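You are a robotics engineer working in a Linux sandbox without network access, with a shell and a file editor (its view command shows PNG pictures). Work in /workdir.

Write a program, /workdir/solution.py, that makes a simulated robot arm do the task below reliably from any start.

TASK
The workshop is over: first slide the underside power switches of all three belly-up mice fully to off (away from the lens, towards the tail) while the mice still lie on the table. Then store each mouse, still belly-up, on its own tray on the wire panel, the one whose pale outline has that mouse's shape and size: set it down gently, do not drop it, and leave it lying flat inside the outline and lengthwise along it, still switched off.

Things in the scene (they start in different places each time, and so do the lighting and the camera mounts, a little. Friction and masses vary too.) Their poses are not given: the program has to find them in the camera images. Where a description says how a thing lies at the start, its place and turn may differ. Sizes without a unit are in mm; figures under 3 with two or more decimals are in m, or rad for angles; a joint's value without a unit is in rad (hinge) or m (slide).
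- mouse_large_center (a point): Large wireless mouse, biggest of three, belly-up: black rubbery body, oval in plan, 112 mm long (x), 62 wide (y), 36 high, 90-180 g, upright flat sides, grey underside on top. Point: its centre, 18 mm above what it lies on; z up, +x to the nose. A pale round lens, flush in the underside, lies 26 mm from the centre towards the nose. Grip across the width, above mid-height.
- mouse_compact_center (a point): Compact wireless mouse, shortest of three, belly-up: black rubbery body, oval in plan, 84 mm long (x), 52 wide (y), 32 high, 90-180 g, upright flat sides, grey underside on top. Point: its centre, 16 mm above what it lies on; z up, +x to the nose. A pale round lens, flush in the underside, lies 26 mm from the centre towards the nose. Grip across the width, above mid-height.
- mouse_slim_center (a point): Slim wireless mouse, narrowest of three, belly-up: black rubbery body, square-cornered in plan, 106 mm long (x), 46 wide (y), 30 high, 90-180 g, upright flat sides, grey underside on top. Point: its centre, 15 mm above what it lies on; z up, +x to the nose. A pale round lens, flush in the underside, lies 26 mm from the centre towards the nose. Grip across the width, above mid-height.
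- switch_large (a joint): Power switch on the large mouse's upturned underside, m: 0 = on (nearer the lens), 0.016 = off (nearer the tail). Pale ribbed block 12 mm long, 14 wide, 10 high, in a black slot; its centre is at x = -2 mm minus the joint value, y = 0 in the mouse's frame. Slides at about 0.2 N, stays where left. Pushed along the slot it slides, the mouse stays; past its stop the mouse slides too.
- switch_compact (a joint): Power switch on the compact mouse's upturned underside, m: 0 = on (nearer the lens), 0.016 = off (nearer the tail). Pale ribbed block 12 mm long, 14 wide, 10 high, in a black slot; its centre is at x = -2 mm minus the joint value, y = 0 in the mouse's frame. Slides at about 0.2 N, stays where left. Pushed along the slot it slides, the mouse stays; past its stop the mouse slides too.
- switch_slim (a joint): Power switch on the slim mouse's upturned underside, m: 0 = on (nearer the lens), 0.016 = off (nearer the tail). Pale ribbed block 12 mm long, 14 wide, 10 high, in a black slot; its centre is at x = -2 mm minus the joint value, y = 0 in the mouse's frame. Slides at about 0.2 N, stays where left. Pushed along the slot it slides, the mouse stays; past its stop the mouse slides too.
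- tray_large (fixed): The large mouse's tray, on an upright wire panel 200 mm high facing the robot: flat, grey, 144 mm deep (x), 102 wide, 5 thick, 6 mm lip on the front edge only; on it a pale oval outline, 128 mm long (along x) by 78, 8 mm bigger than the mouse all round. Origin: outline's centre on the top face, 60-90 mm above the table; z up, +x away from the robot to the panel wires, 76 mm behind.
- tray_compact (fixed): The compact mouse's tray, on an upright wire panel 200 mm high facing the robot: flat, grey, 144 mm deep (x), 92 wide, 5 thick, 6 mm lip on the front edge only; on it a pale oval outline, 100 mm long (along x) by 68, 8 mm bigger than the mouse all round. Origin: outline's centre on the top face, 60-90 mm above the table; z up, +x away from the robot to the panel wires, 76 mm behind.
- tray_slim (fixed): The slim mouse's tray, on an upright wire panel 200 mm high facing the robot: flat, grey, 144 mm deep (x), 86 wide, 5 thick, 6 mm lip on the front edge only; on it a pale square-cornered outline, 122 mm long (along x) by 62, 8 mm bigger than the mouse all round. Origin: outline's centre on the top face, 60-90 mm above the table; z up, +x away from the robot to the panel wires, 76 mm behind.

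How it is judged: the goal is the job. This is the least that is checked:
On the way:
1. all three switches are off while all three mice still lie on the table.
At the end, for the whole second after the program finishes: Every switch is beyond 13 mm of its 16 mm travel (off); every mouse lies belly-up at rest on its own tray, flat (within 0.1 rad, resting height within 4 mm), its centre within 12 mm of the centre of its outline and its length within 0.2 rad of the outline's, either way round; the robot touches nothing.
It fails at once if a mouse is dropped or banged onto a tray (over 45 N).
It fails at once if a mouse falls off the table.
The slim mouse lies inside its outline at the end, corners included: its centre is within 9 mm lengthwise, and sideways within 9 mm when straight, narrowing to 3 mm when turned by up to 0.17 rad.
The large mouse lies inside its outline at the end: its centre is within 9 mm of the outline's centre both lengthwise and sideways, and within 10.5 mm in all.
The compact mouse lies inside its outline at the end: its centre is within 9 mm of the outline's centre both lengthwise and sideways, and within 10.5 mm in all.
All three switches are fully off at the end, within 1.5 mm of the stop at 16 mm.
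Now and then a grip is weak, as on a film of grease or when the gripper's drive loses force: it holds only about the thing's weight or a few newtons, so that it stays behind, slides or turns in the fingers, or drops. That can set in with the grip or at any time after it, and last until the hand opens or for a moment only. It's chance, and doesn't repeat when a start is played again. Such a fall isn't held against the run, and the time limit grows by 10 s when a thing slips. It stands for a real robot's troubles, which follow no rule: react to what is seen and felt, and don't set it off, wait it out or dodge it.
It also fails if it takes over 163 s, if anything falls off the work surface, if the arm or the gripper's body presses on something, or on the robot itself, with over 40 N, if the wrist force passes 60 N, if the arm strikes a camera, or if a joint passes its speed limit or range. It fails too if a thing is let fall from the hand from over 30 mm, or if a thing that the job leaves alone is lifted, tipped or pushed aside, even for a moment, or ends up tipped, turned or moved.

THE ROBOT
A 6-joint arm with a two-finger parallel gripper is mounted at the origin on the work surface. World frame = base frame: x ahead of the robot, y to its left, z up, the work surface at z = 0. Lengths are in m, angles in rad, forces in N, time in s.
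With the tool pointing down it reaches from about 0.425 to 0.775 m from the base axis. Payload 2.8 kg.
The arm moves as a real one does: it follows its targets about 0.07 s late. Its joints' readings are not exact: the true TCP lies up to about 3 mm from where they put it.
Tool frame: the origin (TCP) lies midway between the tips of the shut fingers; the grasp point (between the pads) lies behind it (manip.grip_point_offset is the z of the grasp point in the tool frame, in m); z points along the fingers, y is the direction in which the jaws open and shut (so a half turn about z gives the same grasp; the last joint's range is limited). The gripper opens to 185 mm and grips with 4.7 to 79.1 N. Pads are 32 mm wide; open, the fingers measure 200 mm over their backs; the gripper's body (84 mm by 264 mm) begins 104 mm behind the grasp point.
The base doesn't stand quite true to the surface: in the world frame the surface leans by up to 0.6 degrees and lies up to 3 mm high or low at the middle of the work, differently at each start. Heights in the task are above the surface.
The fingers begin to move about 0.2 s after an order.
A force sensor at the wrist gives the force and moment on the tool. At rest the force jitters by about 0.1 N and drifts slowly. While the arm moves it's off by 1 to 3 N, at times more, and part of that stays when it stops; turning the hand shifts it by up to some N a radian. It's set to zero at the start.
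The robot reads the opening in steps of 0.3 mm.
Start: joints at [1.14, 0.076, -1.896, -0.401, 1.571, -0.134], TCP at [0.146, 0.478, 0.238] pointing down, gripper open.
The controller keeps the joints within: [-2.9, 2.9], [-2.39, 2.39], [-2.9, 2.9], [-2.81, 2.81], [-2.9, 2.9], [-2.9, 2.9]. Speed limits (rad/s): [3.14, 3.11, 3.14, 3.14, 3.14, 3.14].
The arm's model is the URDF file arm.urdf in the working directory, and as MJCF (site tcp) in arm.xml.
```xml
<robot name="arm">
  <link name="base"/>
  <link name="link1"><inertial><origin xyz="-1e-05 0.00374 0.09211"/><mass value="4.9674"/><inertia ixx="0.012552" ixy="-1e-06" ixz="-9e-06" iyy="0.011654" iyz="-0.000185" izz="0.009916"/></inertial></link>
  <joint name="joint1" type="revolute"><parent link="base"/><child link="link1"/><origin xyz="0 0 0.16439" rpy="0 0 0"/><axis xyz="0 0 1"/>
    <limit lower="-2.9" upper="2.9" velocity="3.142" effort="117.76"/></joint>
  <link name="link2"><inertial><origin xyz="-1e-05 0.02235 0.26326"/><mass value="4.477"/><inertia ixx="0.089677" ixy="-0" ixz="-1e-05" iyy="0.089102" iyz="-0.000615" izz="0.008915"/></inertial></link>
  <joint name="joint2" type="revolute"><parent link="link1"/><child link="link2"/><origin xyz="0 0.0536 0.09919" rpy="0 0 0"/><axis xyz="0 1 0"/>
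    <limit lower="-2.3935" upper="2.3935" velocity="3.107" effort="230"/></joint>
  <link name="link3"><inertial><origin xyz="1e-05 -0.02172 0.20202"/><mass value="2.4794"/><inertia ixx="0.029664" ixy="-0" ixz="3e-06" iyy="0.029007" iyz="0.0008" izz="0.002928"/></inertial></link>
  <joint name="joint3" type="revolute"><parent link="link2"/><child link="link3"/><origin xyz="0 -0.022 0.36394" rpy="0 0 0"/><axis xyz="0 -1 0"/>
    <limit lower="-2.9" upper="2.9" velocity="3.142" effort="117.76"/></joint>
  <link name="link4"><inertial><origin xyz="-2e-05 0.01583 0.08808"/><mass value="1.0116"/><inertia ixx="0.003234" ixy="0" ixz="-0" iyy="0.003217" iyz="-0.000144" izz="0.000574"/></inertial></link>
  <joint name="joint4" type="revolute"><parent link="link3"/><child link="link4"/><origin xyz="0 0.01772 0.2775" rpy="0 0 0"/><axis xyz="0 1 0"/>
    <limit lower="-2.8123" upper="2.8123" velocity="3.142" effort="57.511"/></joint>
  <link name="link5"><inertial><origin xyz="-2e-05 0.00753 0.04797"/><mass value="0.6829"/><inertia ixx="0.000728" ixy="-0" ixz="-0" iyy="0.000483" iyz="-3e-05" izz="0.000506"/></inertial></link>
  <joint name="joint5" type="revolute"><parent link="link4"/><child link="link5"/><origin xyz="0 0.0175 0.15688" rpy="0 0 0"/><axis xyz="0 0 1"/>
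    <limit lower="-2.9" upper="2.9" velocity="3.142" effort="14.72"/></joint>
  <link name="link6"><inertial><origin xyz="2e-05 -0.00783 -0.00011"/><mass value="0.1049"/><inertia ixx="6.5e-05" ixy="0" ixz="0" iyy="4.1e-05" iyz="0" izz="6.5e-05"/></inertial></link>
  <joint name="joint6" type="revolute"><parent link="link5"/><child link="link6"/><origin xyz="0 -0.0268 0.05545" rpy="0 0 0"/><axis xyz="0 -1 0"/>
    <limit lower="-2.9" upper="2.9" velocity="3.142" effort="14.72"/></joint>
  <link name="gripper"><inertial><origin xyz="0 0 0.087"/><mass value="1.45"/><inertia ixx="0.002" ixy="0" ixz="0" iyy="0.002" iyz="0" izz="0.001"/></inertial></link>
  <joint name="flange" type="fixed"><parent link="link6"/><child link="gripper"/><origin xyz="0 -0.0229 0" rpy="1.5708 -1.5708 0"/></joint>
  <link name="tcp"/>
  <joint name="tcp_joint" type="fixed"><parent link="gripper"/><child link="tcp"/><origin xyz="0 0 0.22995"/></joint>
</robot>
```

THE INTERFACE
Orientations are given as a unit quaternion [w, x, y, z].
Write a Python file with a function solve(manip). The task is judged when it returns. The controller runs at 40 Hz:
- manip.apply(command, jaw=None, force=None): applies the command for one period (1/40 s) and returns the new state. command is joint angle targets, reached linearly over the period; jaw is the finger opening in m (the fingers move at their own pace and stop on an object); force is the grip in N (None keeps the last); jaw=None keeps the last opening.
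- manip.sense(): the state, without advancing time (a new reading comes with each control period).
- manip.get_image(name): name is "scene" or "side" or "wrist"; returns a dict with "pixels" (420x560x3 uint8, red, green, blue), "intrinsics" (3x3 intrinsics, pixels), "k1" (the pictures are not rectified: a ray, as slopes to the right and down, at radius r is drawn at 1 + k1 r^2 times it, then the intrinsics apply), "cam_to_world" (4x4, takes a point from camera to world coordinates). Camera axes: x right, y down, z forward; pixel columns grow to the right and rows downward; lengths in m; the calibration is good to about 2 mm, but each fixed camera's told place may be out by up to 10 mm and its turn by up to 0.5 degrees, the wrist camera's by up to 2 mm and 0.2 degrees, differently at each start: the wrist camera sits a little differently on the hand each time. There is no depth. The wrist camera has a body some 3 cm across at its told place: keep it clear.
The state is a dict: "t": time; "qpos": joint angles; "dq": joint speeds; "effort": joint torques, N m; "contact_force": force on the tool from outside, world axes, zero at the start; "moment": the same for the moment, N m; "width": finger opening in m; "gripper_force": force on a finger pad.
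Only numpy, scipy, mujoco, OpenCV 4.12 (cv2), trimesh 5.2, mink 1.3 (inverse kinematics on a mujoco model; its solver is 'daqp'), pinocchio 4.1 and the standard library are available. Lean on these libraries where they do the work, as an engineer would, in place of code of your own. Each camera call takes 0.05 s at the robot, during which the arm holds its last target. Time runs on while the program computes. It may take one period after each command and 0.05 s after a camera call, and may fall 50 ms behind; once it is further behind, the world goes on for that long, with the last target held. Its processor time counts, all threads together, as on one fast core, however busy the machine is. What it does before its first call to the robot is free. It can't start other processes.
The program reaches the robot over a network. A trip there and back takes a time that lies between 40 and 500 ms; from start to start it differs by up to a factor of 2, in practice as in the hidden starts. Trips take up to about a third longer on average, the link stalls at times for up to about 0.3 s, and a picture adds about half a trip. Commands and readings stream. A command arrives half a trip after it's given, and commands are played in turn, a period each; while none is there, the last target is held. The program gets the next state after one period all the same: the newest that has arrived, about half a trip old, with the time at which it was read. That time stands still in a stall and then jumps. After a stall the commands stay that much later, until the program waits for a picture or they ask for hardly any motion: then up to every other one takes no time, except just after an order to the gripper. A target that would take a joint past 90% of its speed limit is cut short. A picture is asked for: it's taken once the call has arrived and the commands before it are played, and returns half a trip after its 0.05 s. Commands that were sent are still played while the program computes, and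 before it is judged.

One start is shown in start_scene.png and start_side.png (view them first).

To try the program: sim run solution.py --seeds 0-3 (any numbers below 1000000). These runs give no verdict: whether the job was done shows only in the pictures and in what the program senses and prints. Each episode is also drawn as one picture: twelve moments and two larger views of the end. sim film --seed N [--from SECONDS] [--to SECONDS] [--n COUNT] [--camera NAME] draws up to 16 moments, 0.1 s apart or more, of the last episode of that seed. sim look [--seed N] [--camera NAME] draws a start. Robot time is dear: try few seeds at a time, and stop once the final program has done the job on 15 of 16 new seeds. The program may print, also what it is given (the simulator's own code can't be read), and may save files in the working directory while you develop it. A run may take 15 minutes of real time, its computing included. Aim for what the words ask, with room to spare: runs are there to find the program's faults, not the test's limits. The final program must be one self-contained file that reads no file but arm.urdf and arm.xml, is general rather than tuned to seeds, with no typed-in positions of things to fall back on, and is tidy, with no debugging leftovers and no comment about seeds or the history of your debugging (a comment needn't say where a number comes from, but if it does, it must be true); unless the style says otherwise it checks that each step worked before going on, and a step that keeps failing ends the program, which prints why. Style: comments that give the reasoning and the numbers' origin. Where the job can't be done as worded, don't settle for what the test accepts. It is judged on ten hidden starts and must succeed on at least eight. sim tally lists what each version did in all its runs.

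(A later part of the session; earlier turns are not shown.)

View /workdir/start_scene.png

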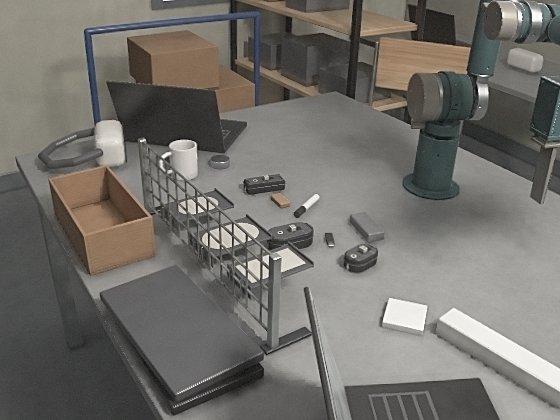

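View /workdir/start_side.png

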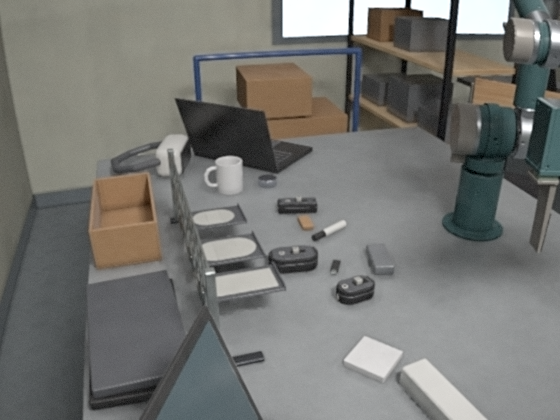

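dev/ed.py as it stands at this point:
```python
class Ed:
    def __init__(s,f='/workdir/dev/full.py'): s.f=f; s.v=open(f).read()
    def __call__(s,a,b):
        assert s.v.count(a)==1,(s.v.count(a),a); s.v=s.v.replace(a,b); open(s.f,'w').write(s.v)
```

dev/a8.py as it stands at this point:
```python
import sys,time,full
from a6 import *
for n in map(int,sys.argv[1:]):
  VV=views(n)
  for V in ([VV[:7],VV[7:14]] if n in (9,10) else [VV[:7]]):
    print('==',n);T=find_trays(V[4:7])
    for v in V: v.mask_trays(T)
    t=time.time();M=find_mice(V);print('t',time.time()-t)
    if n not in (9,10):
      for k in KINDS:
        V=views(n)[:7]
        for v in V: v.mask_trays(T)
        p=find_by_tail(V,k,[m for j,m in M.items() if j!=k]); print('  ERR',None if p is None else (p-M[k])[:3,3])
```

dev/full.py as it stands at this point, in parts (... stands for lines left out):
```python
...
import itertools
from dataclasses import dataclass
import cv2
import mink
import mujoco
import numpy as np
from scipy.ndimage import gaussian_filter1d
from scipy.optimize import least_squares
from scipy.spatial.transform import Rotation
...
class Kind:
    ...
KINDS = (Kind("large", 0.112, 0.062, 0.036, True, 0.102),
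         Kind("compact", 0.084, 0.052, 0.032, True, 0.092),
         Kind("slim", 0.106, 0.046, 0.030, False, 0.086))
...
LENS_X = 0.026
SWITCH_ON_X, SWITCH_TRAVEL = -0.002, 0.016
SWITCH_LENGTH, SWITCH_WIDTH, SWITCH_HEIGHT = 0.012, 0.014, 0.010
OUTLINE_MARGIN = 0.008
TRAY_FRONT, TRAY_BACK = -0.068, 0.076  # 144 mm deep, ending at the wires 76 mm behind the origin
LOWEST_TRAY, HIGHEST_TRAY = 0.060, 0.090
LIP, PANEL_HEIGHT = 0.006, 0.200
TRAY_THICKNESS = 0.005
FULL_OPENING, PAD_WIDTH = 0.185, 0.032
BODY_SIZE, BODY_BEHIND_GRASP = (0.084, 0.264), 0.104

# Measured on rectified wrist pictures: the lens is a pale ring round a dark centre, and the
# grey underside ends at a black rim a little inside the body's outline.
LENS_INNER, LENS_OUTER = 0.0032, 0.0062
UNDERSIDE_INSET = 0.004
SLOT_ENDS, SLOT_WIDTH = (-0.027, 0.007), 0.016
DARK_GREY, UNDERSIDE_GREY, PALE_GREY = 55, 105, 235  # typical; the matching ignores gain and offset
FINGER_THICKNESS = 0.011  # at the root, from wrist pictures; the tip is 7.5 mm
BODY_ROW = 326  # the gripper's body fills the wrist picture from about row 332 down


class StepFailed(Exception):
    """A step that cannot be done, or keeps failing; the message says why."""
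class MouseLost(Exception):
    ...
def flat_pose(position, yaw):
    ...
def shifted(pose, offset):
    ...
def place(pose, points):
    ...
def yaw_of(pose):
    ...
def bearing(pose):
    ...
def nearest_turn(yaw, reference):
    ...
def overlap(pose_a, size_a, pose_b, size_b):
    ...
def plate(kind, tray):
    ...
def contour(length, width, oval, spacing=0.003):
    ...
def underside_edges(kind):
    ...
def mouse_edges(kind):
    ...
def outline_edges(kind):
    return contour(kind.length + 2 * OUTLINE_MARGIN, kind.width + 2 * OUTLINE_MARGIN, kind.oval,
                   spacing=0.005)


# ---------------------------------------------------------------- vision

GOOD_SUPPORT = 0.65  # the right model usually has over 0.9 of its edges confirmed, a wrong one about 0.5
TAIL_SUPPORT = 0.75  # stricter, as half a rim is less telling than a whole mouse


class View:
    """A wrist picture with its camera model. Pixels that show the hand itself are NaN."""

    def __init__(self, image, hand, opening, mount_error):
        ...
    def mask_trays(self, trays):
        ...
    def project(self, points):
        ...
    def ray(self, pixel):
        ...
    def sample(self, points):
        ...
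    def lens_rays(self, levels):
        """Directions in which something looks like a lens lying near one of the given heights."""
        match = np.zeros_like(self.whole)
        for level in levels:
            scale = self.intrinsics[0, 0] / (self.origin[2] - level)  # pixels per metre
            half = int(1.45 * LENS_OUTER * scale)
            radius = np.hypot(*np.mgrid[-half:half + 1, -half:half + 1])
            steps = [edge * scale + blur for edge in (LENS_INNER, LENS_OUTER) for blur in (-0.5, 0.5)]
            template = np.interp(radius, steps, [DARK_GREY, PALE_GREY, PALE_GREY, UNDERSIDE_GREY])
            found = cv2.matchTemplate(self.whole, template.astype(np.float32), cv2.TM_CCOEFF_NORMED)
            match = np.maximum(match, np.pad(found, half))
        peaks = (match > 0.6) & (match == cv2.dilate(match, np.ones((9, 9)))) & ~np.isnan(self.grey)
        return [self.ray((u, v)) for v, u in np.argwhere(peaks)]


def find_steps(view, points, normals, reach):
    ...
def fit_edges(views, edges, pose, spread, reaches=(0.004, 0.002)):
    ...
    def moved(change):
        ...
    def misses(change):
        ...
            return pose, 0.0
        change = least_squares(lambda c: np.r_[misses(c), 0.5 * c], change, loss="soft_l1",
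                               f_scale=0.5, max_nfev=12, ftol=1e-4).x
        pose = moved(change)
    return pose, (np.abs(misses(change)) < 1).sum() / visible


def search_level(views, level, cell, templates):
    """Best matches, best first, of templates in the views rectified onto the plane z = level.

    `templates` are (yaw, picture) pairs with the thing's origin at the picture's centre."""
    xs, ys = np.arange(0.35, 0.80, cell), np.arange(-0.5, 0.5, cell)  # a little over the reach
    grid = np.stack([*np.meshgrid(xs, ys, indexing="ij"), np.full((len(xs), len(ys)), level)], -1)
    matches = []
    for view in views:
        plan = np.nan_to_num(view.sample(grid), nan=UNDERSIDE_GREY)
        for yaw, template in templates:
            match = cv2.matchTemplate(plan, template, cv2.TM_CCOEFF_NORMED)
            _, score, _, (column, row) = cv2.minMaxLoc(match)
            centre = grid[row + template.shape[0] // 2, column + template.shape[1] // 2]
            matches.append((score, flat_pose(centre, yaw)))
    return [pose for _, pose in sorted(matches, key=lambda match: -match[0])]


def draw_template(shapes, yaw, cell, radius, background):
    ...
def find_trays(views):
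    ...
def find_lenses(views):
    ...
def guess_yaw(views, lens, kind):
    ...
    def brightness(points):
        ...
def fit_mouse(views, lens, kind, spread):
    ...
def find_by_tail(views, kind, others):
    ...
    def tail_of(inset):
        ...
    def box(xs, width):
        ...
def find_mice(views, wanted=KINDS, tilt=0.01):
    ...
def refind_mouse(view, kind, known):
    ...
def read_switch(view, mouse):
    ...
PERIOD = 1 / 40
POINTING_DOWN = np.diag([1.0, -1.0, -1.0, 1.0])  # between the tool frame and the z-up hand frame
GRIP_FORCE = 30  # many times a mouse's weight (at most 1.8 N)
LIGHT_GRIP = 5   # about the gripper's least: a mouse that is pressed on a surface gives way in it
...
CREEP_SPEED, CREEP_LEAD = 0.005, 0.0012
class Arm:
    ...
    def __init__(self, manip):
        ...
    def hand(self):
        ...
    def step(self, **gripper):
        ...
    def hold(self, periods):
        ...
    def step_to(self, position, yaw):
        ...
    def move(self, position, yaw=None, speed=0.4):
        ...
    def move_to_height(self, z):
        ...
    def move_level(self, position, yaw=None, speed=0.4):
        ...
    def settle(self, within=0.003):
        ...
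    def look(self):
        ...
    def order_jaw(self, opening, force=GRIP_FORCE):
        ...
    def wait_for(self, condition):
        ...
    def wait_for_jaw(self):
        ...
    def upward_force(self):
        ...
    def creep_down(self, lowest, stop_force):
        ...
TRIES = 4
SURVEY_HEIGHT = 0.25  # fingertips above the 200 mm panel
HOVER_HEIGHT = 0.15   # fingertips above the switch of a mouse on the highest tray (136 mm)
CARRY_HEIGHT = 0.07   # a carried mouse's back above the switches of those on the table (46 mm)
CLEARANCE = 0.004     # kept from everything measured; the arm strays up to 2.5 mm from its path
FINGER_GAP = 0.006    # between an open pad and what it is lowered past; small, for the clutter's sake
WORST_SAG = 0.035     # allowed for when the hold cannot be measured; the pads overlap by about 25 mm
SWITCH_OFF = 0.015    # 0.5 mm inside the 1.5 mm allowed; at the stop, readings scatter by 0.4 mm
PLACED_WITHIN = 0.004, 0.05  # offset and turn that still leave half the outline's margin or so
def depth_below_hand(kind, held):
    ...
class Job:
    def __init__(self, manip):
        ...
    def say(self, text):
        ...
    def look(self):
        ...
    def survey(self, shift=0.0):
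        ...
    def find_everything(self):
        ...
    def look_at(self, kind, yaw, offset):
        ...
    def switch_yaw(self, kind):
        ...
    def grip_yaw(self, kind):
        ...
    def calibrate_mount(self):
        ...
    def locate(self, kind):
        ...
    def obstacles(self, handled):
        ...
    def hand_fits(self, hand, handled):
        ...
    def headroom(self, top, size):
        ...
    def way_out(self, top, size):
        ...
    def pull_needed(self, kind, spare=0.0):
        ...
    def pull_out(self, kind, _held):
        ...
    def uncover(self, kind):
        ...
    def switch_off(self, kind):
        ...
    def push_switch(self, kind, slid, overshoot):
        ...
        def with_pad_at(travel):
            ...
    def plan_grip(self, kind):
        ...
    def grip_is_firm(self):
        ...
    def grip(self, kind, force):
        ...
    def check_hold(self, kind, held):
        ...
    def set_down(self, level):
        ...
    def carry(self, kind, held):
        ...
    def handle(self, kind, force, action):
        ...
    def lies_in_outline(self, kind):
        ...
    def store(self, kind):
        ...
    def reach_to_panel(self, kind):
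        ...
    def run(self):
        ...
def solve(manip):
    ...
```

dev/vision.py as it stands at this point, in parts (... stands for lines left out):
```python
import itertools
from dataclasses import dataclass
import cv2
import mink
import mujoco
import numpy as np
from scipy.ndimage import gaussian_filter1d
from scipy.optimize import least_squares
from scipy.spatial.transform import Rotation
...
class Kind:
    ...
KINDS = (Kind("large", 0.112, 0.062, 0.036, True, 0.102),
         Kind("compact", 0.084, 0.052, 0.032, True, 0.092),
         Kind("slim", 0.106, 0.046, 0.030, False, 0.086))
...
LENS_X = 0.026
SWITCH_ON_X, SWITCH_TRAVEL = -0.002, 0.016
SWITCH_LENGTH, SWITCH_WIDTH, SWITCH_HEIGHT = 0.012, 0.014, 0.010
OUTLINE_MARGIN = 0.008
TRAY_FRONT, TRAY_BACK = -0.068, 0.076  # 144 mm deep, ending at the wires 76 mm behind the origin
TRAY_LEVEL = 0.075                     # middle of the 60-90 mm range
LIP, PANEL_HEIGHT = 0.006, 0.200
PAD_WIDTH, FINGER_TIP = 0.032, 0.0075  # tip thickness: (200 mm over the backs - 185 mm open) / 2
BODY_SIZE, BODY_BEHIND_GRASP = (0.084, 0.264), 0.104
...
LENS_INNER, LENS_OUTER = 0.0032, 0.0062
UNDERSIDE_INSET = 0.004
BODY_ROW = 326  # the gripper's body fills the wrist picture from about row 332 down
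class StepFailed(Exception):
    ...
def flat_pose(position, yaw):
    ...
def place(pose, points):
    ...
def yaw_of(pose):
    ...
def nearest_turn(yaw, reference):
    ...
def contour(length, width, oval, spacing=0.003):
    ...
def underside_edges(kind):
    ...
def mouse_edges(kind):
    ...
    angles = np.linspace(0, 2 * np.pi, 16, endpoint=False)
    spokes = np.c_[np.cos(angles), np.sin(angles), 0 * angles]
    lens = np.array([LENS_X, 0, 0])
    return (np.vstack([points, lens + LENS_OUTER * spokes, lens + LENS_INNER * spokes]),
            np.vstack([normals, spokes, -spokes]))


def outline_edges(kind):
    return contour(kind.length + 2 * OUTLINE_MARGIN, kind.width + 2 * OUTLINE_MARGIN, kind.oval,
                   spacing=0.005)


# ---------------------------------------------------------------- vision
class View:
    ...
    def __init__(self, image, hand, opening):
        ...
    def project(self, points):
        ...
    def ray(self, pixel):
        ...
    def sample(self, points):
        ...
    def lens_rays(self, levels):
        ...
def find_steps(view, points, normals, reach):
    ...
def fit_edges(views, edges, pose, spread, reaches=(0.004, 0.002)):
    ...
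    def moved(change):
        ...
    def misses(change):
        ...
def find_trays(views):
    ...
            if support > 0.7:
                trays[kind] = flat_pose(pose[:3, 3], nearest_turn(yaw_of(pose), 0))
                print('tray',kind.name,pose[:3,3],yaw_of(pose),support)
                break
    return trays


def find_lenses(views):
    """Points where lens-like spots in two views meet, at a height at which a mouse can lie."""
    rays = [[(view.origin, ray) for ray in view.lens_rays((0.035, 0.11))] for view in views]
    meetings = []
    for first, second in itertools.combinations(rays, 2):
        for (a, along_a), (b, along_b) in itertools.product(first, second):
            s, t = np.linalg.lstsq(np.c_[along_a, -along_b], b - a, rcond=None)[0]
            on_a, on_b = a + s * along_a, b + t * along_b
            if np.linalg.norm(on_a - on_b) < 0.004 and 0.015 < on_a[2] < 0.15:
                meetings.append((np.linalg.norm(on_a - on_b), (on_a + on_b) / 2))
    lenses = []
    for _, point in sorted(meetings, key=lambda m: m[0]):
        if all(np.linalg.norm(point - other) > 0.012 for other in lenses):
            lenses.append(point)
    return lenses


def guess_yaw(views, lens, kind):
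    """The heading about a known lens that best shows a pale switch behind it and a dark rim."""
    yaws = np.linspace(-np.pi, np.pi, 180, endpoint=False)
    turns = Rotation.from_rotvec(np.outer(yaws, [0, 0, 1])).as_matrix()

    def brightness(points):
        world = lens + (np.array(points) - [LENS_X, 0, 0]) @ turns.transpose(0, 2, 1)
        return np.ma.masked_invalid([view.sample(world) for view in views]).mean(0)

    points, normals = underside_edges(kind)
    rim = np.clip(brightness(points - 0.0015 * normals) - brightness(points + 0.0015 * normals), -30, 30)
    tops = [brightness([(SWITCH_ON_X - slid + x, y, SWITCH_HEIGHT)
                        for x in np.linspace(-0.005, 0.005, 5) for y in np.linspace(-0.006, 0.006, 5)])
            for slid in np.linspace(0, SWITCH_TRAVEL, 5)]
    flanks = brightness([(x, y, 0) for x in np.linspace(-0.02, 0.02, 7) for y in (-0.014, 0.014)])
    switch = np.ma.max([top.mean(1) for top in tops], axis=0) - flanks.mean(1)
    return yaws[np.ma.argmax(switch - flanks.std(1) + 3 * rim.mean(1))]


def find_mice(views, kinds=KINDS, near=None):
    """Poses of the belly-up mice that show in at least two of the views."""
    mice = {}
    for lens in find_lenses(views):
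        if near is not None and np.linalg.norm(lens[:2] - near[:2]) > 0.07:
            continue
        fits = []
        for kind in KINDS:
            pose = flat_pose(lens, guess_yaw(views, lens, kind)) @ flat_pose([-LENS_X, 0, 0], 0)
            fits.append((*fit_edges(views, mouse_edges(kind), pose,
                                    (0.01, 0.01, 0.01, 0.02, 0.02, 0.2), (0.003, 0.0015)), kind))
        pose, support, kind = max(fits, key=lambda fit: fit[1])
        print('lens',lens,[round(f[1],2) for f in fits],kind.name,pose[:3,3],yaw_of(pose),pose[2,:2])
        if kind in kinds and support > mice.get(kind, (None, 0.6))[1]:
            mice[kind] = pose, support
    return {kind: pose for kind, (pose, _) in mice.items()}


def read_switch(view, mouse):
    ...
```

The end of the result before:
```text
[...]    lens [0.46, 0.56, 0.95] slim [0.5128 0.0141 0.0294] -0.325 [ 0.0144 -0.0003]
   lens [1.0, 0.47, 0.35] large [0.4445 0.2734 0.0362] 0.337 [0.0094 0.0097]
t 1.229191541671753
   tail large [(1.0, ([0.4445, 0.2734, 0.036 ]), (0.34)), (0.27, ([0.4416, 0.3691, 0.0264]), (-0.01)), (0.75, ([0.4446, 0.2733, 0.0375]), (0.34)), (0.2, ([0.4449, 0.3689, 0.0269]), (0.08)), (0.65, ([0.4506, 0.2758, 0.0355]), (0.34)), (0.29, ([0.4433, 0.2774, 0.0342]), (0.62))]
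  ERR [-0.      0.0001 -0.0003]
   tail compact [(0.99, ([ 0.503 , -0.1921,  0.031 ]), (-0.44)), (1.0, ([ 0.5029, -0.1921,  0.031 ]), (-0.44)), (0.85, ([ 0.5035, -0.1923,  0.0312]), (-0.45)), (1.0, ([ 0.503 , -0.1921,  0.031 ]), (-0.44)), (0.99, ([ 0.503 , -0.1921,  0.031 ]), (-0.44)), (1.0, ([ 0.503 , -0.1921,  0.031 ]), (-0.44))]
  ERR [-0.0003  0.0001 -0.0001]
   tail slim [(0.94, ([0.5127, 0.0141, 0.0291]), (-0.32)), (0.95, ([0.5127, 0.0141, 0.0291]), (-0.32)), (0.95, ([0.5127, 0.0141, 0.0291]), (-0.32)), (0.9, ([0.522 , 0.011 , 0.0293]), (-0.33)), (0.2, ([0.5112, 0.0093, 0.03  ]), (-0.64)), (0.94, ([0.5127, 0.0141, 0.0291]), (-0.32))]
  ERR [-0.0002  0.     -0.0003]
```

```bash
cd /workdir/dev; python - <<'E'
from ed import Ed
r=Ed()
def between(a,b,new):
    i=r.v.index(a); j=r.v.index(b,i); r(r.v[i:j],new)
between('def search_level','def find_lenses','''def level_grid(z, cell):
    """Points on a level plane, covering a little more than the arm's reach, to rectify views onto."""
    xs, ys = np.meshgrid(np.arange(0.35, 0.80, cell), np.arange(-0.5, 0.5, cell), indexing="ij")
    return np.dstack([xs, ys, np.full_like(xs, z)])


def find_trays(views):
    """Pose of each pale outline: a coarse template search, then an edge fit in all views."""
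    trays, cell = {}, 0.003
    grid = level_grid((LOWEST_TRAY + HIGHEST_TRAY) / 2, cell)
    plans = [np.nan_to_num(view.sample(grid), nan=MID_GREY) for view in views]
    for kind in KINDS:
        edges = outline_edges(kind)
        half = np.int32(np.array([kind.length / 2 + 0.018, kind.tray_width / 2]) / cell)
        matches = []
        for yaw in np.linspace(-0.3, 0.3, 7):  # the panel faces the robot
            corners = place(flat_pose([0, 0, 0], yaw), edges[0])[:, :2] / cell + half
            template = np.zeros(2 * half + 1, np.uint8)
            cv2.fillConvexPoly(template, cv2.convexHull(np.int32(16 * corners[:, ::-1])), 255,
                               cv2.LINE_AA, shift=4)
            for plan in plans:
                match = cv2.matchTemplate(plan, np.float32(template), cv2.TM_CCOEFF_NORMED)
                _, score, _, (column, row) = cv2.minMaxLoc(match)
                matches.append((score, flat_pose(grid[row + half[0], column + half[1]], yaw)))
        for _, guess in sorted(matches, key=lambda match: -match[0])[:6]:
            pose, support = fit_edges(views, edges, guess, (0.02, 0.02, 0.02, 0.01, 0.01, 0.2),
                                      (0.010, 0.005, 0.002))
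            if support > GOOD_SUPPORT:
                trays[kind] = flat_pose(pose[:3, 3], yaw_of(pose))
                print('tray',kind.name,pose[:3,3],round(yaw_of(pose),3),round(support,2))  #DEV
                break
    return trays


''')
between('def guess_yaw','def find_mice','''def brightness(views, poses, points):
    """Brightness of the model's points for each trial pose, averaged over the views that see them."""
    world = np.array(points) @ poses[:, :3, :3].transpose(0, 2, 1) + poses[:, None, :3, 3]
    return np.ma.masked_invalid([view.sample(world) for view in views]).mean(0)


def edge_contrast(views, poses, edges):
    """For each trial pose, the mean pale-to-dark step across the edges; clipped, so glare cannot win."""
    points, normals = edges
    pale, dark = (brightness(views, poses, points + side * normals) for side in (-0.0015, 0.0015))
    return np.clip(pale - dark, -30, 30).mean(1)


def poses_about(point, yaws, point_xs):
    """Trial poses of a level mouse on whose centre line `point` lies, at one of `point_xs`."""
    turns = np.array([flat_pose(point, yaw) for yaw in yaws])
    return np.concatenate([shifted(turns, [-x, 0, 0]) for x in point_xs])


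def fit_mouse(views, lens, kind, spread):
    """Pose and support of a mouse of the given kind whose lens is at about the given point.

    The fit starts from the heading that best shows a pale switch between plain flanks, and a rim."""
    poses = poses_about(lens, np.linspace(-np.pi, np.pi, 180, endpoint=False), [LENS_X])
    top = np.array(list(itertools.product(np.linspace(-0.005, 0.005, 5),
                                          np.linspace(-0.006, 0.006, 5), [SWITCH_HEIGHT])))
    switch = np.ma.max([brightness(views, poses, top + [SWITCH_ON_X - slid, 0, 0]).mean(1)
                        for slid in np.linspace(0, SWITCH_TRAVEL, 5)], axis=0)
    flanks = brightness(views, poses, [(x, y, 0) for x in np.linspace(-0.02, 0.02, 7)
                                       for y in (-0.014, 0.014)])
    score = (switch - flanks.mean(1) - flanks.std(1)
             + 3 * edge_contrast(views, poses, underside_edges(kind)))
    return fit_edges(views, mouse_edges(kind), poses[np.ma.argmax(score)], spread,
                     (0.003, 0.003, 0.0015))


def find_switches(views, level):
    """The few places that look most like a switch: a pale patch with nothing pale 15 mm around it."""
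    cell = 0.0015
    grid = level_grid(level + SWITCH_HEIGHT, cell)
    ring = cv2.circle(np.zeros((21, 21), np.uint8), (10, 10), 10, 1)
    spots = []
    for view in views:
        plan = np.nan_to_num(view.sample(grid))
        standout = cv2.blur(plan, (8, 8)) - cv2.dilate(cv2.blur(plan, (3, 3)), ring)
        peaks = (standout > 20) & (standout == cv2.dilate(standout, np.ones((15, 15))))
        spots += zip(standout[peaks], grid[peaks])
    return [point for _, point in sorted(spots, key=lambda spot: -spot[0])]


def find_by_tail(views, kind, others):
    """A mouse on the table whose lens is under a tray, from its switch and tail; or None."""
    spots = [spot for spot in find_switches(views, kind.height)
             if all(np.linalg.norm((spot - mouse[:3, 3])[:2]) > 0.04 for mouse in others)]
    edges, fits = tail_edges(kind), [(None, TAIL_SUPPORT)]
    for spot in spots[:6]:
        poses = poses_about(spot - [0, 0, SWITCH_HEIGHT], np.linspace(-1.2, 1.2, 49),  # nose to the panel
                            SWITCH_ON_X - np.linspace(0, SWITCH_TRAVEL, 9))
        guess = poses[np.ma.argmax(edge_contrast(views, poses, edges))]
        fits.append(fit_edges(views, edges, guess, (0.01, 0.01, 0.005, 0.01, 0.01, 0.2),
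                              (0.003, 0.003, 0.0015)))
    print('   tail',kind.name,[(round(float(s),2),p[:3,3],round(yaw_of(p),2)) for p,s in fits[1:]])  #DEV
    return max(fits, key=lambda fit: fit[1])[0]


''')
r('''def outline_edges''','''def tail_edges(kind):
    """The rim's rear half, and the slot's rear end, which tells how far along the mouse lies."""
    points, normals = underside_edges(kind)
    rear = points[:, 0] < 0.01
    slot = [(SLOT_END_X, y, 0) for y in np.linspace(-0.006, 0.006, 7)]
    return np.vstack([points[rear], slot]), np.vstack([normals[rear], [(1, 0, 0)] * len(slot)])


def outline_edges''')
r("SLOT_ENDS, SLOT_WIDTH = (-0.027, 0.007), 0.016","SLOT_END_X = -0.027")
r("DARK_GREY, UNDERSIDE_GREY, PALE_GREY =","DARK_GREY, MID_GREY, PALE_GREY =")
r("PALE_GREY, PALE_GREY, UNDERSIDE_GREY]","PALE_GREY, PALE_GREY, MID_GREY]")
E
cd ..; python dev/a8.py 9 10 12 3 6 | sed 's/array//g;s/np.float64//g' | grep -v -e ^tray -e lens
```

```text
== 9
   tail slim [(0.98, ([0.4998, 0.1867, 0.0328]), (-0.27)), (0.16, ([0.7004, 0.3622, 0.03  ]), (-0.27)), (0.98, ([0.4998, 0.1867, 0.0328]), (-0.27)), (0.98, ([0.4998, 0.1867, 0.0328]), (-0.27)), (0.09, ([0.4682, 0.0903, 0.0305]), (0.01)), (0.09, ([0.4693, 0.0971, 0.0322]), (-0.03))]
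t 1.1247618198394775
== 9
   tail slim [(0.94, ([0.4997, 0.1867, 0.033 ]), (-0.27)), (0.16, ([0.6665, 0.3466, 0.0288]), (0.94)), (0.94, ([0.4997, 0.1867, 0.033 ]), (-0.27)), (0.94, ([0.4997, 0.1867, 0.033 ]), (-0.27)), (0.08, ([0.4642, 0.0962, 0.0335]), (0.31)), (0.22, ([0.6899, 0.2627, 0.0302]), (0.51))]
t 1.380772352218628
== 10
   tail slim [(0.12, ([0.4835, 0.1023, 0.0301]), (-0.5)), (0.97, ([ 0.5095, -0.223 ,  0.0278]), (0.16)), (0.97, ([ 0.5095, -0.223 ,  0.0278]), (0.16)), (0.97, ([ 0.5095, -0.223 ,  0.0278]), (0.16)), (0.1, ([0.4833, 0.1192, 0.0283]), (-0.11)), (0.12, ([0.7089, 0.3193, 0.0174]), (0.0))]
t 1.3064444065093994
== 10
   tail slim [(0.11, ([0.4824, 0.1017, 0.0252]), (-0.31)), (0.11, ([0.4858, 0.1149, 0.0272]), (-0.1)), (0.17, ([ 0.6775, -0.4603,  0.0309]), (-1.21)), (0.08, ([0.6851, 0.2813, 0.0343]), (-0.01)), (0.94, ([ 0.5096, -0.2228,  0.0284]), (0.16)), (0.72, ([ 0.5152, -0.2219,  0.0285]), (0.16))]
t 1.6086671352386475
== 12
t 1.1683616638183594
   tail large [(0.98, ([0.4962, 0.0059, 0.0347]), (0.62)), (0.98, ([0.4962, 0.0059, 0.0347]), (0.62)), (0.99, ([0.4961, 0.0059, 0.0347]), (0.63)), (0.99, ([0.4962, 0.0059, 0.0347]), (0.62)), (0.98, ([0.4962, 0.0059, 0.0347]), (0.62)), (0.98, ([0.4962, 0.0059, 0.0347]), (0.62))]
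  ERR [-0.0003 -0.0002 -0.0004]
   tail compact [(0.88, ([ 0.4581, -0.2784,  0.0317]), (-0.38)), (0.88, ([ 0.4581, -0.2784,  0.0317]), (-0.38)), (0.42, ([ 0.4864, -0.2829,  0.0324]), (0.05)), (0.86, ([ 0.4576, -0.2783,  0.0317]), (-0.39)), (0.35, ([0.4589, 0.1706, 0.0324]), (-0.33)), (0.13, ([0.5021, 0.1427, 0.0301]), (-1.0))]
  ERR [-0.0006  0.0003 -0.0001]
   tail slim [(0.99, ([0.4035, 0.1891, 0.0299]), (-0.28)), (0.99, ([0.4035, 0.1891, 0.0299]), (-0.28)), (0.99, ([0.4035, 0.1891, 0.0299]), (-0.28)), (0.77, ([0.4374, 0.1791, 0.0298]), (-0.29)), (0.98, ([0.4035, 0.1891, 0.0299]), (-0.28)), (0.73, ([0.4408, 0.1781, 0.0296]), (-0.29))]
  ERR [ 0.      0.     -0.0001]
== 3
t 0.7027792930603027
   tail large [(0.15, ([ 0.3567, -0.0643,  0.0337]), (0.74)), (1.0, ([0.4441, 0.2734, 0.0358]), (0.34)), (1.0, ([0.4441, 0.2733, 0.0358]), (0.34)), (0.12, ([ 0.3645, -0.096 ,  0.0375]), (-1.25)), (1.0, ([0.4441, 0.2733, 0.0358]), (0.34)), (0.25, ([ 0.3678, -0.0532,  0.0258]), (0.3))]
  ERR [-0.0004 -0.     -0.0005]
   tail compact [(0.29, ([ 0.3516, -0.064 ,  0.023 ]), (0.47)), (0.25, ([ 0.37  , -0.0799,  0.0419]), (0.3)), (0.55, ([ 0.5037, -0.1875,  0.0304]), (-0.13)), (0.94, ([ 0.5029, -0.1921,  0.031 ]), (-0.45)), (0.81, ([ 0.5029, -0.1914,  0.0316]), (-0.4)), (0.18, ([ 0.3634, -0.099 ,  0.0334]), (-0.78))]
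  ERR [-0.0004  0.0001 -0.0001]
   tail slim [(0.26, ([ 0.3584, -0.0645,  0.0217]), (0.38)), (0.32, ([ 0.3626, -0.0815,  0.0345]), (0.31)), (0.97, ([0.5126, 0.0141, 0.029 ]), (-0.33)), (0.97, ([0.5126, 0.0141, 0.029 ]), (-0.33)), (0.97, ([0.5126, 0.0141, 0.029 ]), (-0.33)), (0.22, ([ 0.3716, -0.1105,  0.029 ]), (-0.88))]
  ERR [-0.0002  0.     -0.0004]
== 6
t 1.2073948383331299
   tail large [(1.0, ([ 0.4312, -0.0556,  0.0365]), (0.44)), (1.0, ([ 0.4312, -0.0556,  0.0365]), (0.44)), (1.0, ([ 0.4312, -0.0556,  0.0365]), (0.44)), (0.1, ([0.4842, 0.0989, 0.037 ]), (0.71)), (1.0, ([ 0.4312, -0.0556,  0.0365]), (0.44)), (1.0, ([ 0.4312, -0.0556,  0.0365]), (0.44))]
  ERR [-0.0003 -0.0002 -0.0002]
   tail compact [(0.2, ([0.4594, 0.1627, 0.0328]), (-0.83)), (0.09, ([0.4884, 0.0921, 0.035 ]), (-0.17)), (0.89, ([0.4208, 0.1958, 0.0327]), (-0.74)), (0.89, ([0.4205, 0.196 , 0.0331]), (-0.76)), (0.84, ([0.4196, 0.1968, 0.0327]), (-0.75)), (0.47, ([0.4448, 0.1798, 0.0316]), (-0.42))]
  ERR [-0.0003  0.0003  0.0001]
   tail slim [(0.91, ([ 0.4464, -0.2152,  0.0317]), (0.07)), (0.91, ([ 0.4464, -0.2152,  0.0317]), (0.07)), (0.9, ([ 0.4464, -0.2152,  0.0317]), (0.07)), (0.91, ([ 0.4464, -0.2152,  0.0317]), (0.07)), (0.07, ([0.4919, 0.0937, 0.0249]), (-0.2)), (0.42, ([0.3464, 0.0718, 0.0212]), (-0.91))]
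  ERR [-0.0002 -0.      0.0001]
```

```bash
cd /workdir/dev; python - <<'E'
from ed import Ed
r=Ed()
r("spots[:6]","spots[:12]")
r("TAIL_SUPPORT = 0.75 ","TAIL_SUPPORT = 0.8  ")
r('"""The few places that look most like a switch: a pale patch with nothing pale 15 mm around it."""','"""Places that look like a switch, best first: a pale patch with nothing pale 15 mm around it."""')
E
cd ..; cat dev/full.py dev/rec.py > dev/try.py; for s in 105 136 128; do sim run dev/try.py --seeds $s > dev/o_$s.txt & done; wait; cat dev/o_105.txt dev/o_136.txt dev/o_128.txt | grep -v -e pale -e '^    tray' | cut -c1-220
```

```text
seed 105: ran (111.58 s, 2.65 s of it while the program computed)
  peaks (forces smoothed over 0.04 s; joint_speed as a share of its limit): {'wrist_N': 12.25, 'joint_speed': 0.64}
  printed:
       lens [0.97, 0.54, 0.41] large [ 0.4964 -0.0379  0.0398] 0.19 [-0.0022 -0.0126]
       lens [0.44, 1.0, 0.36] compact [ 0.4793 -0.2422  0.0366] -0.4 [ 0.002  -0.0189]
       tail slim [(0.98, array([0.4998, 0.1867, 0.0328]), np.float64(-0.27)), (0.16, array([0.7004, 0.3622, 0.03  ]), np.float64(-0.27)), (0.98, array([0.4998, 0.1867, 0.0328]), np.float64(-0.27)), (0.98, array([0.4998, 
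       mount [ 0.0002 -0.001 ]
     14.0 s  slim mouse: sliding it out from under a tray
       grip 0.008 0
       lens [0.41, 0.54, 0.98] slim [0.479  0.1845 0.0341] -0.27 [-0.0024 -0.0014]
       moved [-0.0004  0.0001 -0.0001] -0.001
     27.4 s  slim mouse: switch at 2.0 mm
       moved [-0.0021  0.0001  0.    ] 0.001
     32.4 s  slim mouse: switch at 15.9 mm
     32.4 s  large mouse: sliding it out from under a tray
       grip 0.0 0
       lens [0.47, 0.7, 0.98] slim [0.4769 0.1854 0.0332] -0.27 [ 0.0018 -0.0263]
       lens [0.99, 0.46, 0.37] large [ 0.482  -0.0372  0.0409] 0.189 [-0.0063 -0.0051]
       moved [-0.0002  0.0001 -0.0002] 0.001
     43.5 s  large mouse: switch at 1.9 mm
       moved [-0.002 -0.     0.   ] 0.002
     48.5 s  large mouse: switch at 15.9 mm
       moved [-0.0002 -0.0001  0.0001] 0.006
     50.0 s  compact mouse: switch at 1.5 mm
       moved [-0.0021 -0.0002  0.    ] 0.002
     55.0 s  compact mouse: switch at 16.1 mm
       lens [0.47, 1.0, 0.37] compact [ 0.4772 -0.2408  0.0372] -0.395 [-0.0078 -0.0117]
       lens [0.99, 0.53, 0.42] large [ 0.4798 -0.0379  0.0402] 0.211 [-0.0212 -0.0118]
       off [-0.1132 -0.412  -0.075 ] -0.398
       grip 0.0 0
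     61.9 s     hold d=[-0.0007 -0.0001 -0.0008] rot=[-0.0015 -0.0003  0.003 ] s=0.96 Fz=-1.2 g=30.0
     65.1 s     hold d=[ 0.0003 -0.      0.0003] rot=[-0.0013 -0.0081 -0.0001] s=0.96 Fz=-1.6 g=30.0
     70.9 s     touch 0.0011 F 8.7
       lens [0.45, 0.99, 0.42] compact [0.59   0.1716 0.1129] 0.008 [-0.0161 -0.0082]
       off [0.0008 0.0001 0.0007] 0.005
     74.2 s  compact mouse: stored
       lens [0.44, 0.55, 0.98] slim [0.4771 0.1852 0.0341] -0.269 [-0.0056 -0.0017]
       lens [0.98, 0.43, 0.46] large [ 0.4802 -0.0378  0.0401] 0.177 [-0.0212 -0.0139]
       off [-0.112   0.1694 -0.0694] -0.272
       grip 0.0 0
     80.6 s     hold d=[-0.0001 -0.0005  0.0009] rot=[ 0.0013  0.0037 -0.0007] s=1.00 Fz=-1.6 g=30.0
     82.5 s     hold d=[-0.0001  0.0003 -0.0008] rot=[ 0.0016 -0.0035  0.0023] s=1.00 Fz=-1.2 g=30.0
     88.3 s     touch 0.0002 F 10.6
       lens [0.55, 0.63, 1.0] slim [0.59   0.0161 0.1037] 0.004 [-0.0046  0.0039]
       off [ 0.0005 -0.      0.0002] 0.001
     91.6 s  slim mouse: stored
       lens [0.99, 0.47, 0.42] large [ 0.4801 -0.0377  0.0408] 0.192 [-0.0069 -0.0095]
       off [-0.1098  0.1015 -0.086 ] 0.19
       grip 0.0 0
     98.0 s     hold d=[-0.0006 -0.     -0.0009] rot=[0.0015 0.0117 0.0033] s=0.97 Fz=-2.0 g=30.0
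     99.8 s     hold d=[-0.0001  0.      0.    ] rot=[ 0.0006 -0.0058 -0.0016] s=0.98 Fz=-2.4 g=30.0
    106.1 s     touch 0.0005 F 8.7
       lens [1.0, 0.4, 0.43] large [ 0.5911 -0.1394  0.1272] -0.0 [-0.0088 -0.0109]
       lens [0.55, 0.55, 1.0] slim [0.59   0.0161 0.1036] 0.005 [-0.0033 -0.0076]
       off [ 0.001  -0.0004  0.0004] -0.002
    109.5 s  large mouse: stored
    109.5 s  done: all three mice are switched off and stored
    saved 16
seed 105 drawn, picture: /workdir/pics/film_20_105.png
1 run
seed 136: ran (103.9 s, 2.31 s of it while the program computed)
  peaks (forces smoothed over 0.04 s; joint_speed as a share of its limit): {'wrist_N': 12.03, 'joint_speed': 0.6}
  printed:
       lens [1.0, 0.51, 0.36] large [0.4688 0.2197 0.0355] 0.617 [ 0.0076 -0.0071]
       lens [0.46, 0.98, 0.4] compact [ 0.4865 -0.0399  0.0307] -0.54 [ 0.0083 -0.0059]
       tail slim [(0.12, array([0.4835, 0.1023, 0.0301]), np.float64(-0.5)), (0.97, array([ 0.5095, -0.223 ,  0.0278]), np.float64(0.16)), (0.97, array([ 0.5095, -0.223 ,  0.0278]), np.float64(0.16)), (0.97, array([ 0.50
       mount [0.0005 0.0026]
       moved [-0.0004  0.0001  0.0002] -0.003
     14.8 s  large mouse: switch at 1.2 mm
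       moved [-0.002  0.     0.   ] -0.001
     19.7 s  large mouse: switch at 15.9 mm
     19.7 s  compact mouse: sliding it out from under a tray
       grip 0.0 0
       lens [0.48, 1.0, 0.37] compact [ 0.4732 -0.0416  0.0315] -0.546 [-0.0196  0.0099]
       moved [-0.0001  0.0002 -0.0005] 0.004
     29.6 s  compact mouse: switch at 2.1 mm
       moved [-0.0021  0.0003  0.    ] -0.003
     34.5 s  compact mouse: switch at 16.1 mm
     34.5 s  slim mouse: sliding it out from under a tray
       grip 0.022 0
       lens [0.51, 0.99, 0.44] compact [ 0.4717 -0.0408  0.0319] -0.539 [-0.0059 -0.003 ]
       lens [0.45, 0.57, 0.99] slim [ 0.4731 -0.2247  0.0298] 0.163 [ 0.015  -0.0026]
       moved [0.0002 0.0002 0.0004] -0.002
     46.4 s  slim mouse: switch at 1.2 mm
       moved [-0.002 -0.    -0.   ] -0.0
     51.3 s  slim mouse: switch at 15.9 mm
       lens [0.64, 0.64, 0.93] slim [ 0.4708 -0.2256  0.0275] 0.16 [ 0.0054 -0.0055]
       lens [0.49, 0.99, 0.4] compact [ 0.4715 -0.0402  0.0317] -0.55 [-0.0248  0.014 ]
       off [-0.1168 -0.115  -0.0753] -0.524
       grip 0.0 0
     57.4 s     hold d=[-0.0007 -0.0004 -0.0019] rot=[-0.0007  0.0033  0.0006] s=0.94 Fz=-1.2 g=29.9
     59.1 s     hold d=[0.0003 0.0001 0.0006] rot=[-0.002  -0.0144  0.0003] s=0.96 Fz=-1.1 g=29.9
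     65.0 s     touch 0.0010 F 9.6
       lens [0.94, 0.5, 0.46] large [0.4669 0.2157 0.036 ] 0.637 [-0.0106 -0.0177]
       lens [0.49, 1.0, 0.42] compact [0.5921 0.0717 0.1076] -0.02 [-0.0088  0.004 ]
       off [0.0008 0.     0.0006] 0.006
     68.2 s  compact mouse: stored
       lens [1.0, 0.48, 0.4] large [0.4667 0.2156 0.0361] 0.614 [-0.0042 -0.0017]
       off [-0.1283  0.2963 -0.087 ] 0.637
       grip 0.0 0
     74.0 s     hold d=[-0.0007 -0.0002 -0.0003] rot=[ 0.0011  0.0106 -0.0011] s=0.96 Fz=-1.7 g=30.0
     76.7 s     hold d=[0.0001 0.     0.0001] rot=[ 0.0002 -0.0039 -0.003 ] s=0.98 Fz=-1.6 g=30.0
     82.3 s     touch 0.0005 F 11.2
       lens [1.0, 0.46, 0.4] large [ 0.5886 -0.0838  0.124 ] -0.027 [-0.0022 -0.0011]
       lens [0.42, 1.0, 0.43] compact [0.5924 0.0716 0.1076] -0.01 [-0.0117  0.0023]
       off [ 0.0007 -0.0001  0.001 ] -0.003
     85.5 s  large mouse: stored
       lens [0.45, 0.71, 0.97] slim [ 0.4712 -0.2252  0.0296] 0.163 [ 0.0131 -0.0013]
       off [-0.1139  0.0112 -0.0765] 0.186
       grip 0.0 0
     91.8 s     hold d=[-0.0001 -0.0002 -0.0008] rot=[-0.      0.0236 -0.0024] s=0.97 Fz=-1.4 g=30.0
     93.2 s     hold d=[ 0.0002  0.0001 -0.    ] rot=[ 0.0009 -0.0022  0.0014] s=0.97 Fz=-1.7 g=30.0
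     98.9 s     touch 0.0014 F 8.9
       lens [0.99, 0.4, 0.35] large [ 0.589  -0.0839  0.1238] -0.022 [-0.0024 -0.    ]
       lens [0.65, 0.54, 1.0] slim [ 0.5851 -0.2393  0.1068] -0.026 [ 0.0062 -0.0062]
       off [ 0.0003 -0.0004  0.0007] -0.003
    102.1 s  slim mouse: stored
    102.1 s  done: all three mice are switched off and stored
    saved 15
seed 136 drawn, picture: /workdir/pics/film_21_136.png
1 run
seed 128: ran (111.37 s, 1.97 s of it while the program computed)
  peaks (forces smoothed over 0.04 s; joint_speed as a share of its limit): {'wrist_N': 11.03, 'joint_speed': 0.61}
  printed:
       lens [0.44, 0.59, 0.99] slim [0.4035 0.189  0.03  ] -0.283 [ 0.0055 -0.0361]
       lens [0.36, 0.99, 0.38] compact [ 0.4587 -0.2787  0.032 ] -0.387 [-0.      0.0041]
       lens [0.93, 0.4, 0.37] large [0.4965 0.0061 0.0351] 0.622 [ 0.0088 -0.0143]
       mount [ 0.0017 -0.0006]
       moved [ 0.0004 -0.0002  0.0001] -0.003
     14.7 s  slim mouse: switch at 2.8 mm
       moved [-0.0019  0.0001  0.    ] -0.004
     19.6 s  slim mouse: switch at 16.1 mm
     19.6 s  large mouse: sliding it out from under a tray
       grip 0.0 0
       lens [1.0, 0.48, 0.43] large [0.4842 0.0067 0.0367] 0.623 [-0.0038  0.0053]
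       moved [ 0.0005  0.0002 -0.0001] -0.001
     30.7 s  large mouse: switch at 2.6 mm
       moved [-0.0018  0.      0.    ] -0.003
     35.6 s  large mouse: switch at 15.8 mm
       moved [ 0.001   0.0001 -0.    ] 0.002
     37.3 s  compact mouse: switch at 0.1 mm
       moved [-0.0019 -0.0004  0.    ] -0.0
     42.4 s  compact mouse: switch at 15.9 mm
       lens [0.99, 0.48, 0.42] large [0.4827 0.0056 0.0367] 0.619 [-0.0033 -0.0008]
       off [-0.1131 -0.2097 -0.0872] 0.637
       grip 0.0 0
     50.5 s     hold d=[-0.0002  0.0004 -0.0003] rot=[0.0013 0.0158 0.001 ] s=0.93 Fz=-1.8 g=30.0
     52.6 s     hold d=[ 0.0002 -0.0005  0.0002] rot=[ 0.0007 -0.0028 -0.0038] s=1.00 Fz=-1.5 g=30.0
     59.1 s     touch 0.0008 F 9.8
       lens [0.66, 0.73, 0.61] compact [0.4244 0.1572 0.0313] 1.564 [ 0.0012 -0.0085]
       lens [1.0, 0.48, 0.38] large [0.6005 0.2133 0.1246] -0.017 [-0.0081  0.0052]
       off [0.0009 0.0002 0.0007] 0.001
     62.3 s  large mouse: stored
       lens [0.34, 0.99, 0.37] compact [ 0.4555 -0.2779  0.0326] -0.394 [-0.029   0.0125]
       off [-0.1346 -0.1837 -0.0851] -0.37
       grip 0.0 0
     69.1 s  compact mouse: it has fallen from the fingers
       lens [0.45, 0.99, 0.38] compact [ 0.454  -0.2763  0.0322] -0.398 [-0.0148  0.0034]
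       off [-0.1362 -0.1821 -0.0855] -0.374
       grip 0.0 0
     76.0 s     hold d=[-0.0006  0.0003 -0.0012] rot=[-0.0009  0.008  -0.0006] s=0.96 Fz=-1.5 g=30.0
     77.8 s     hold d=[ 0.0008 -0.0001  0.0011] rot=[-0.0011 -0.0204  0.0006] s=0.96 Fz=-1.5 g=30.0
     83.7 s     touch 0.0007 F 8.4
       lens [0.4, 0.99, 0.41] compact [ 0.5948 -0.0977  0.1186] -0.025 [-0.0129  0.0078]
       off [ 0.0003 -0.0002  0.0009] -0.002
     87.0 s  compact mouse: stored
       lens [0.38, 0.57, 1.0] slim [0.4003 0.1897 0.0309] -0.29 [-0.0092 -0.0023]
       off [-0.1991  0.1284 -0.0624] -0.272
       grip 0.0 0
     93.4 s     hold d=[-0.0008  0.      0.0005] rot=[ 0.0016  0.004  -0.0009] s=1.00 Fz=-1.7 g=30.0
     95.1 s     hold d=[ 0.0001  0.0001 -0.0003] rot=[ 0.0005 -0.0029  0.0011] s=1.00 Fz=-1.6 g=30.0
    101.1 s     touch 0.0001 F 10.3
       lens [0.48, 0.99, 0.44] compact [ 0.5944 -0.0978  0.1181] -0.038 [-0.0125 -0.0031]
       lens [0.52, 0.62, 1.0] slim [0.5982 0.0577 0.0932] -0.017 [-0.0042  0.0089]
       off [ 0.0011 -0.0002 -0.    ] -0.0
    104.4 s  slim mouse: stored
       lens [0.5, 0.63, 0.98] slim [0.5974 0.0577 0.0932] -0.017 [0.0026 0.0023]
       lens [1.0, 0.4, 0.4] large [0.6005 0.2133 0.1246] -0.018 [-0.0078  0.0038]
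       off [0.0009 0.0002 0.0007] 0.001
    106.9 s  large mouse: stored
       lens [0.54, 0.72, 0.99] slim [0.5985 0.0572 0.0948] -0.023 [0.0256 0.0368]
       lens [0.42, 0.99, 0.42] compact [ 0.5948 -0.0977  0.1186] -0.027 [-0.0146  0.0069]
       off [ 0.0003 -0.0002  0.0009] -0.003
    109.8 s  compact mouse: stored
    109.8 s  done: all three mice are switched off and stored
    saved 17
seed 128 drawn, picture: /workdir/pics/film_19_128.png
1 run
```

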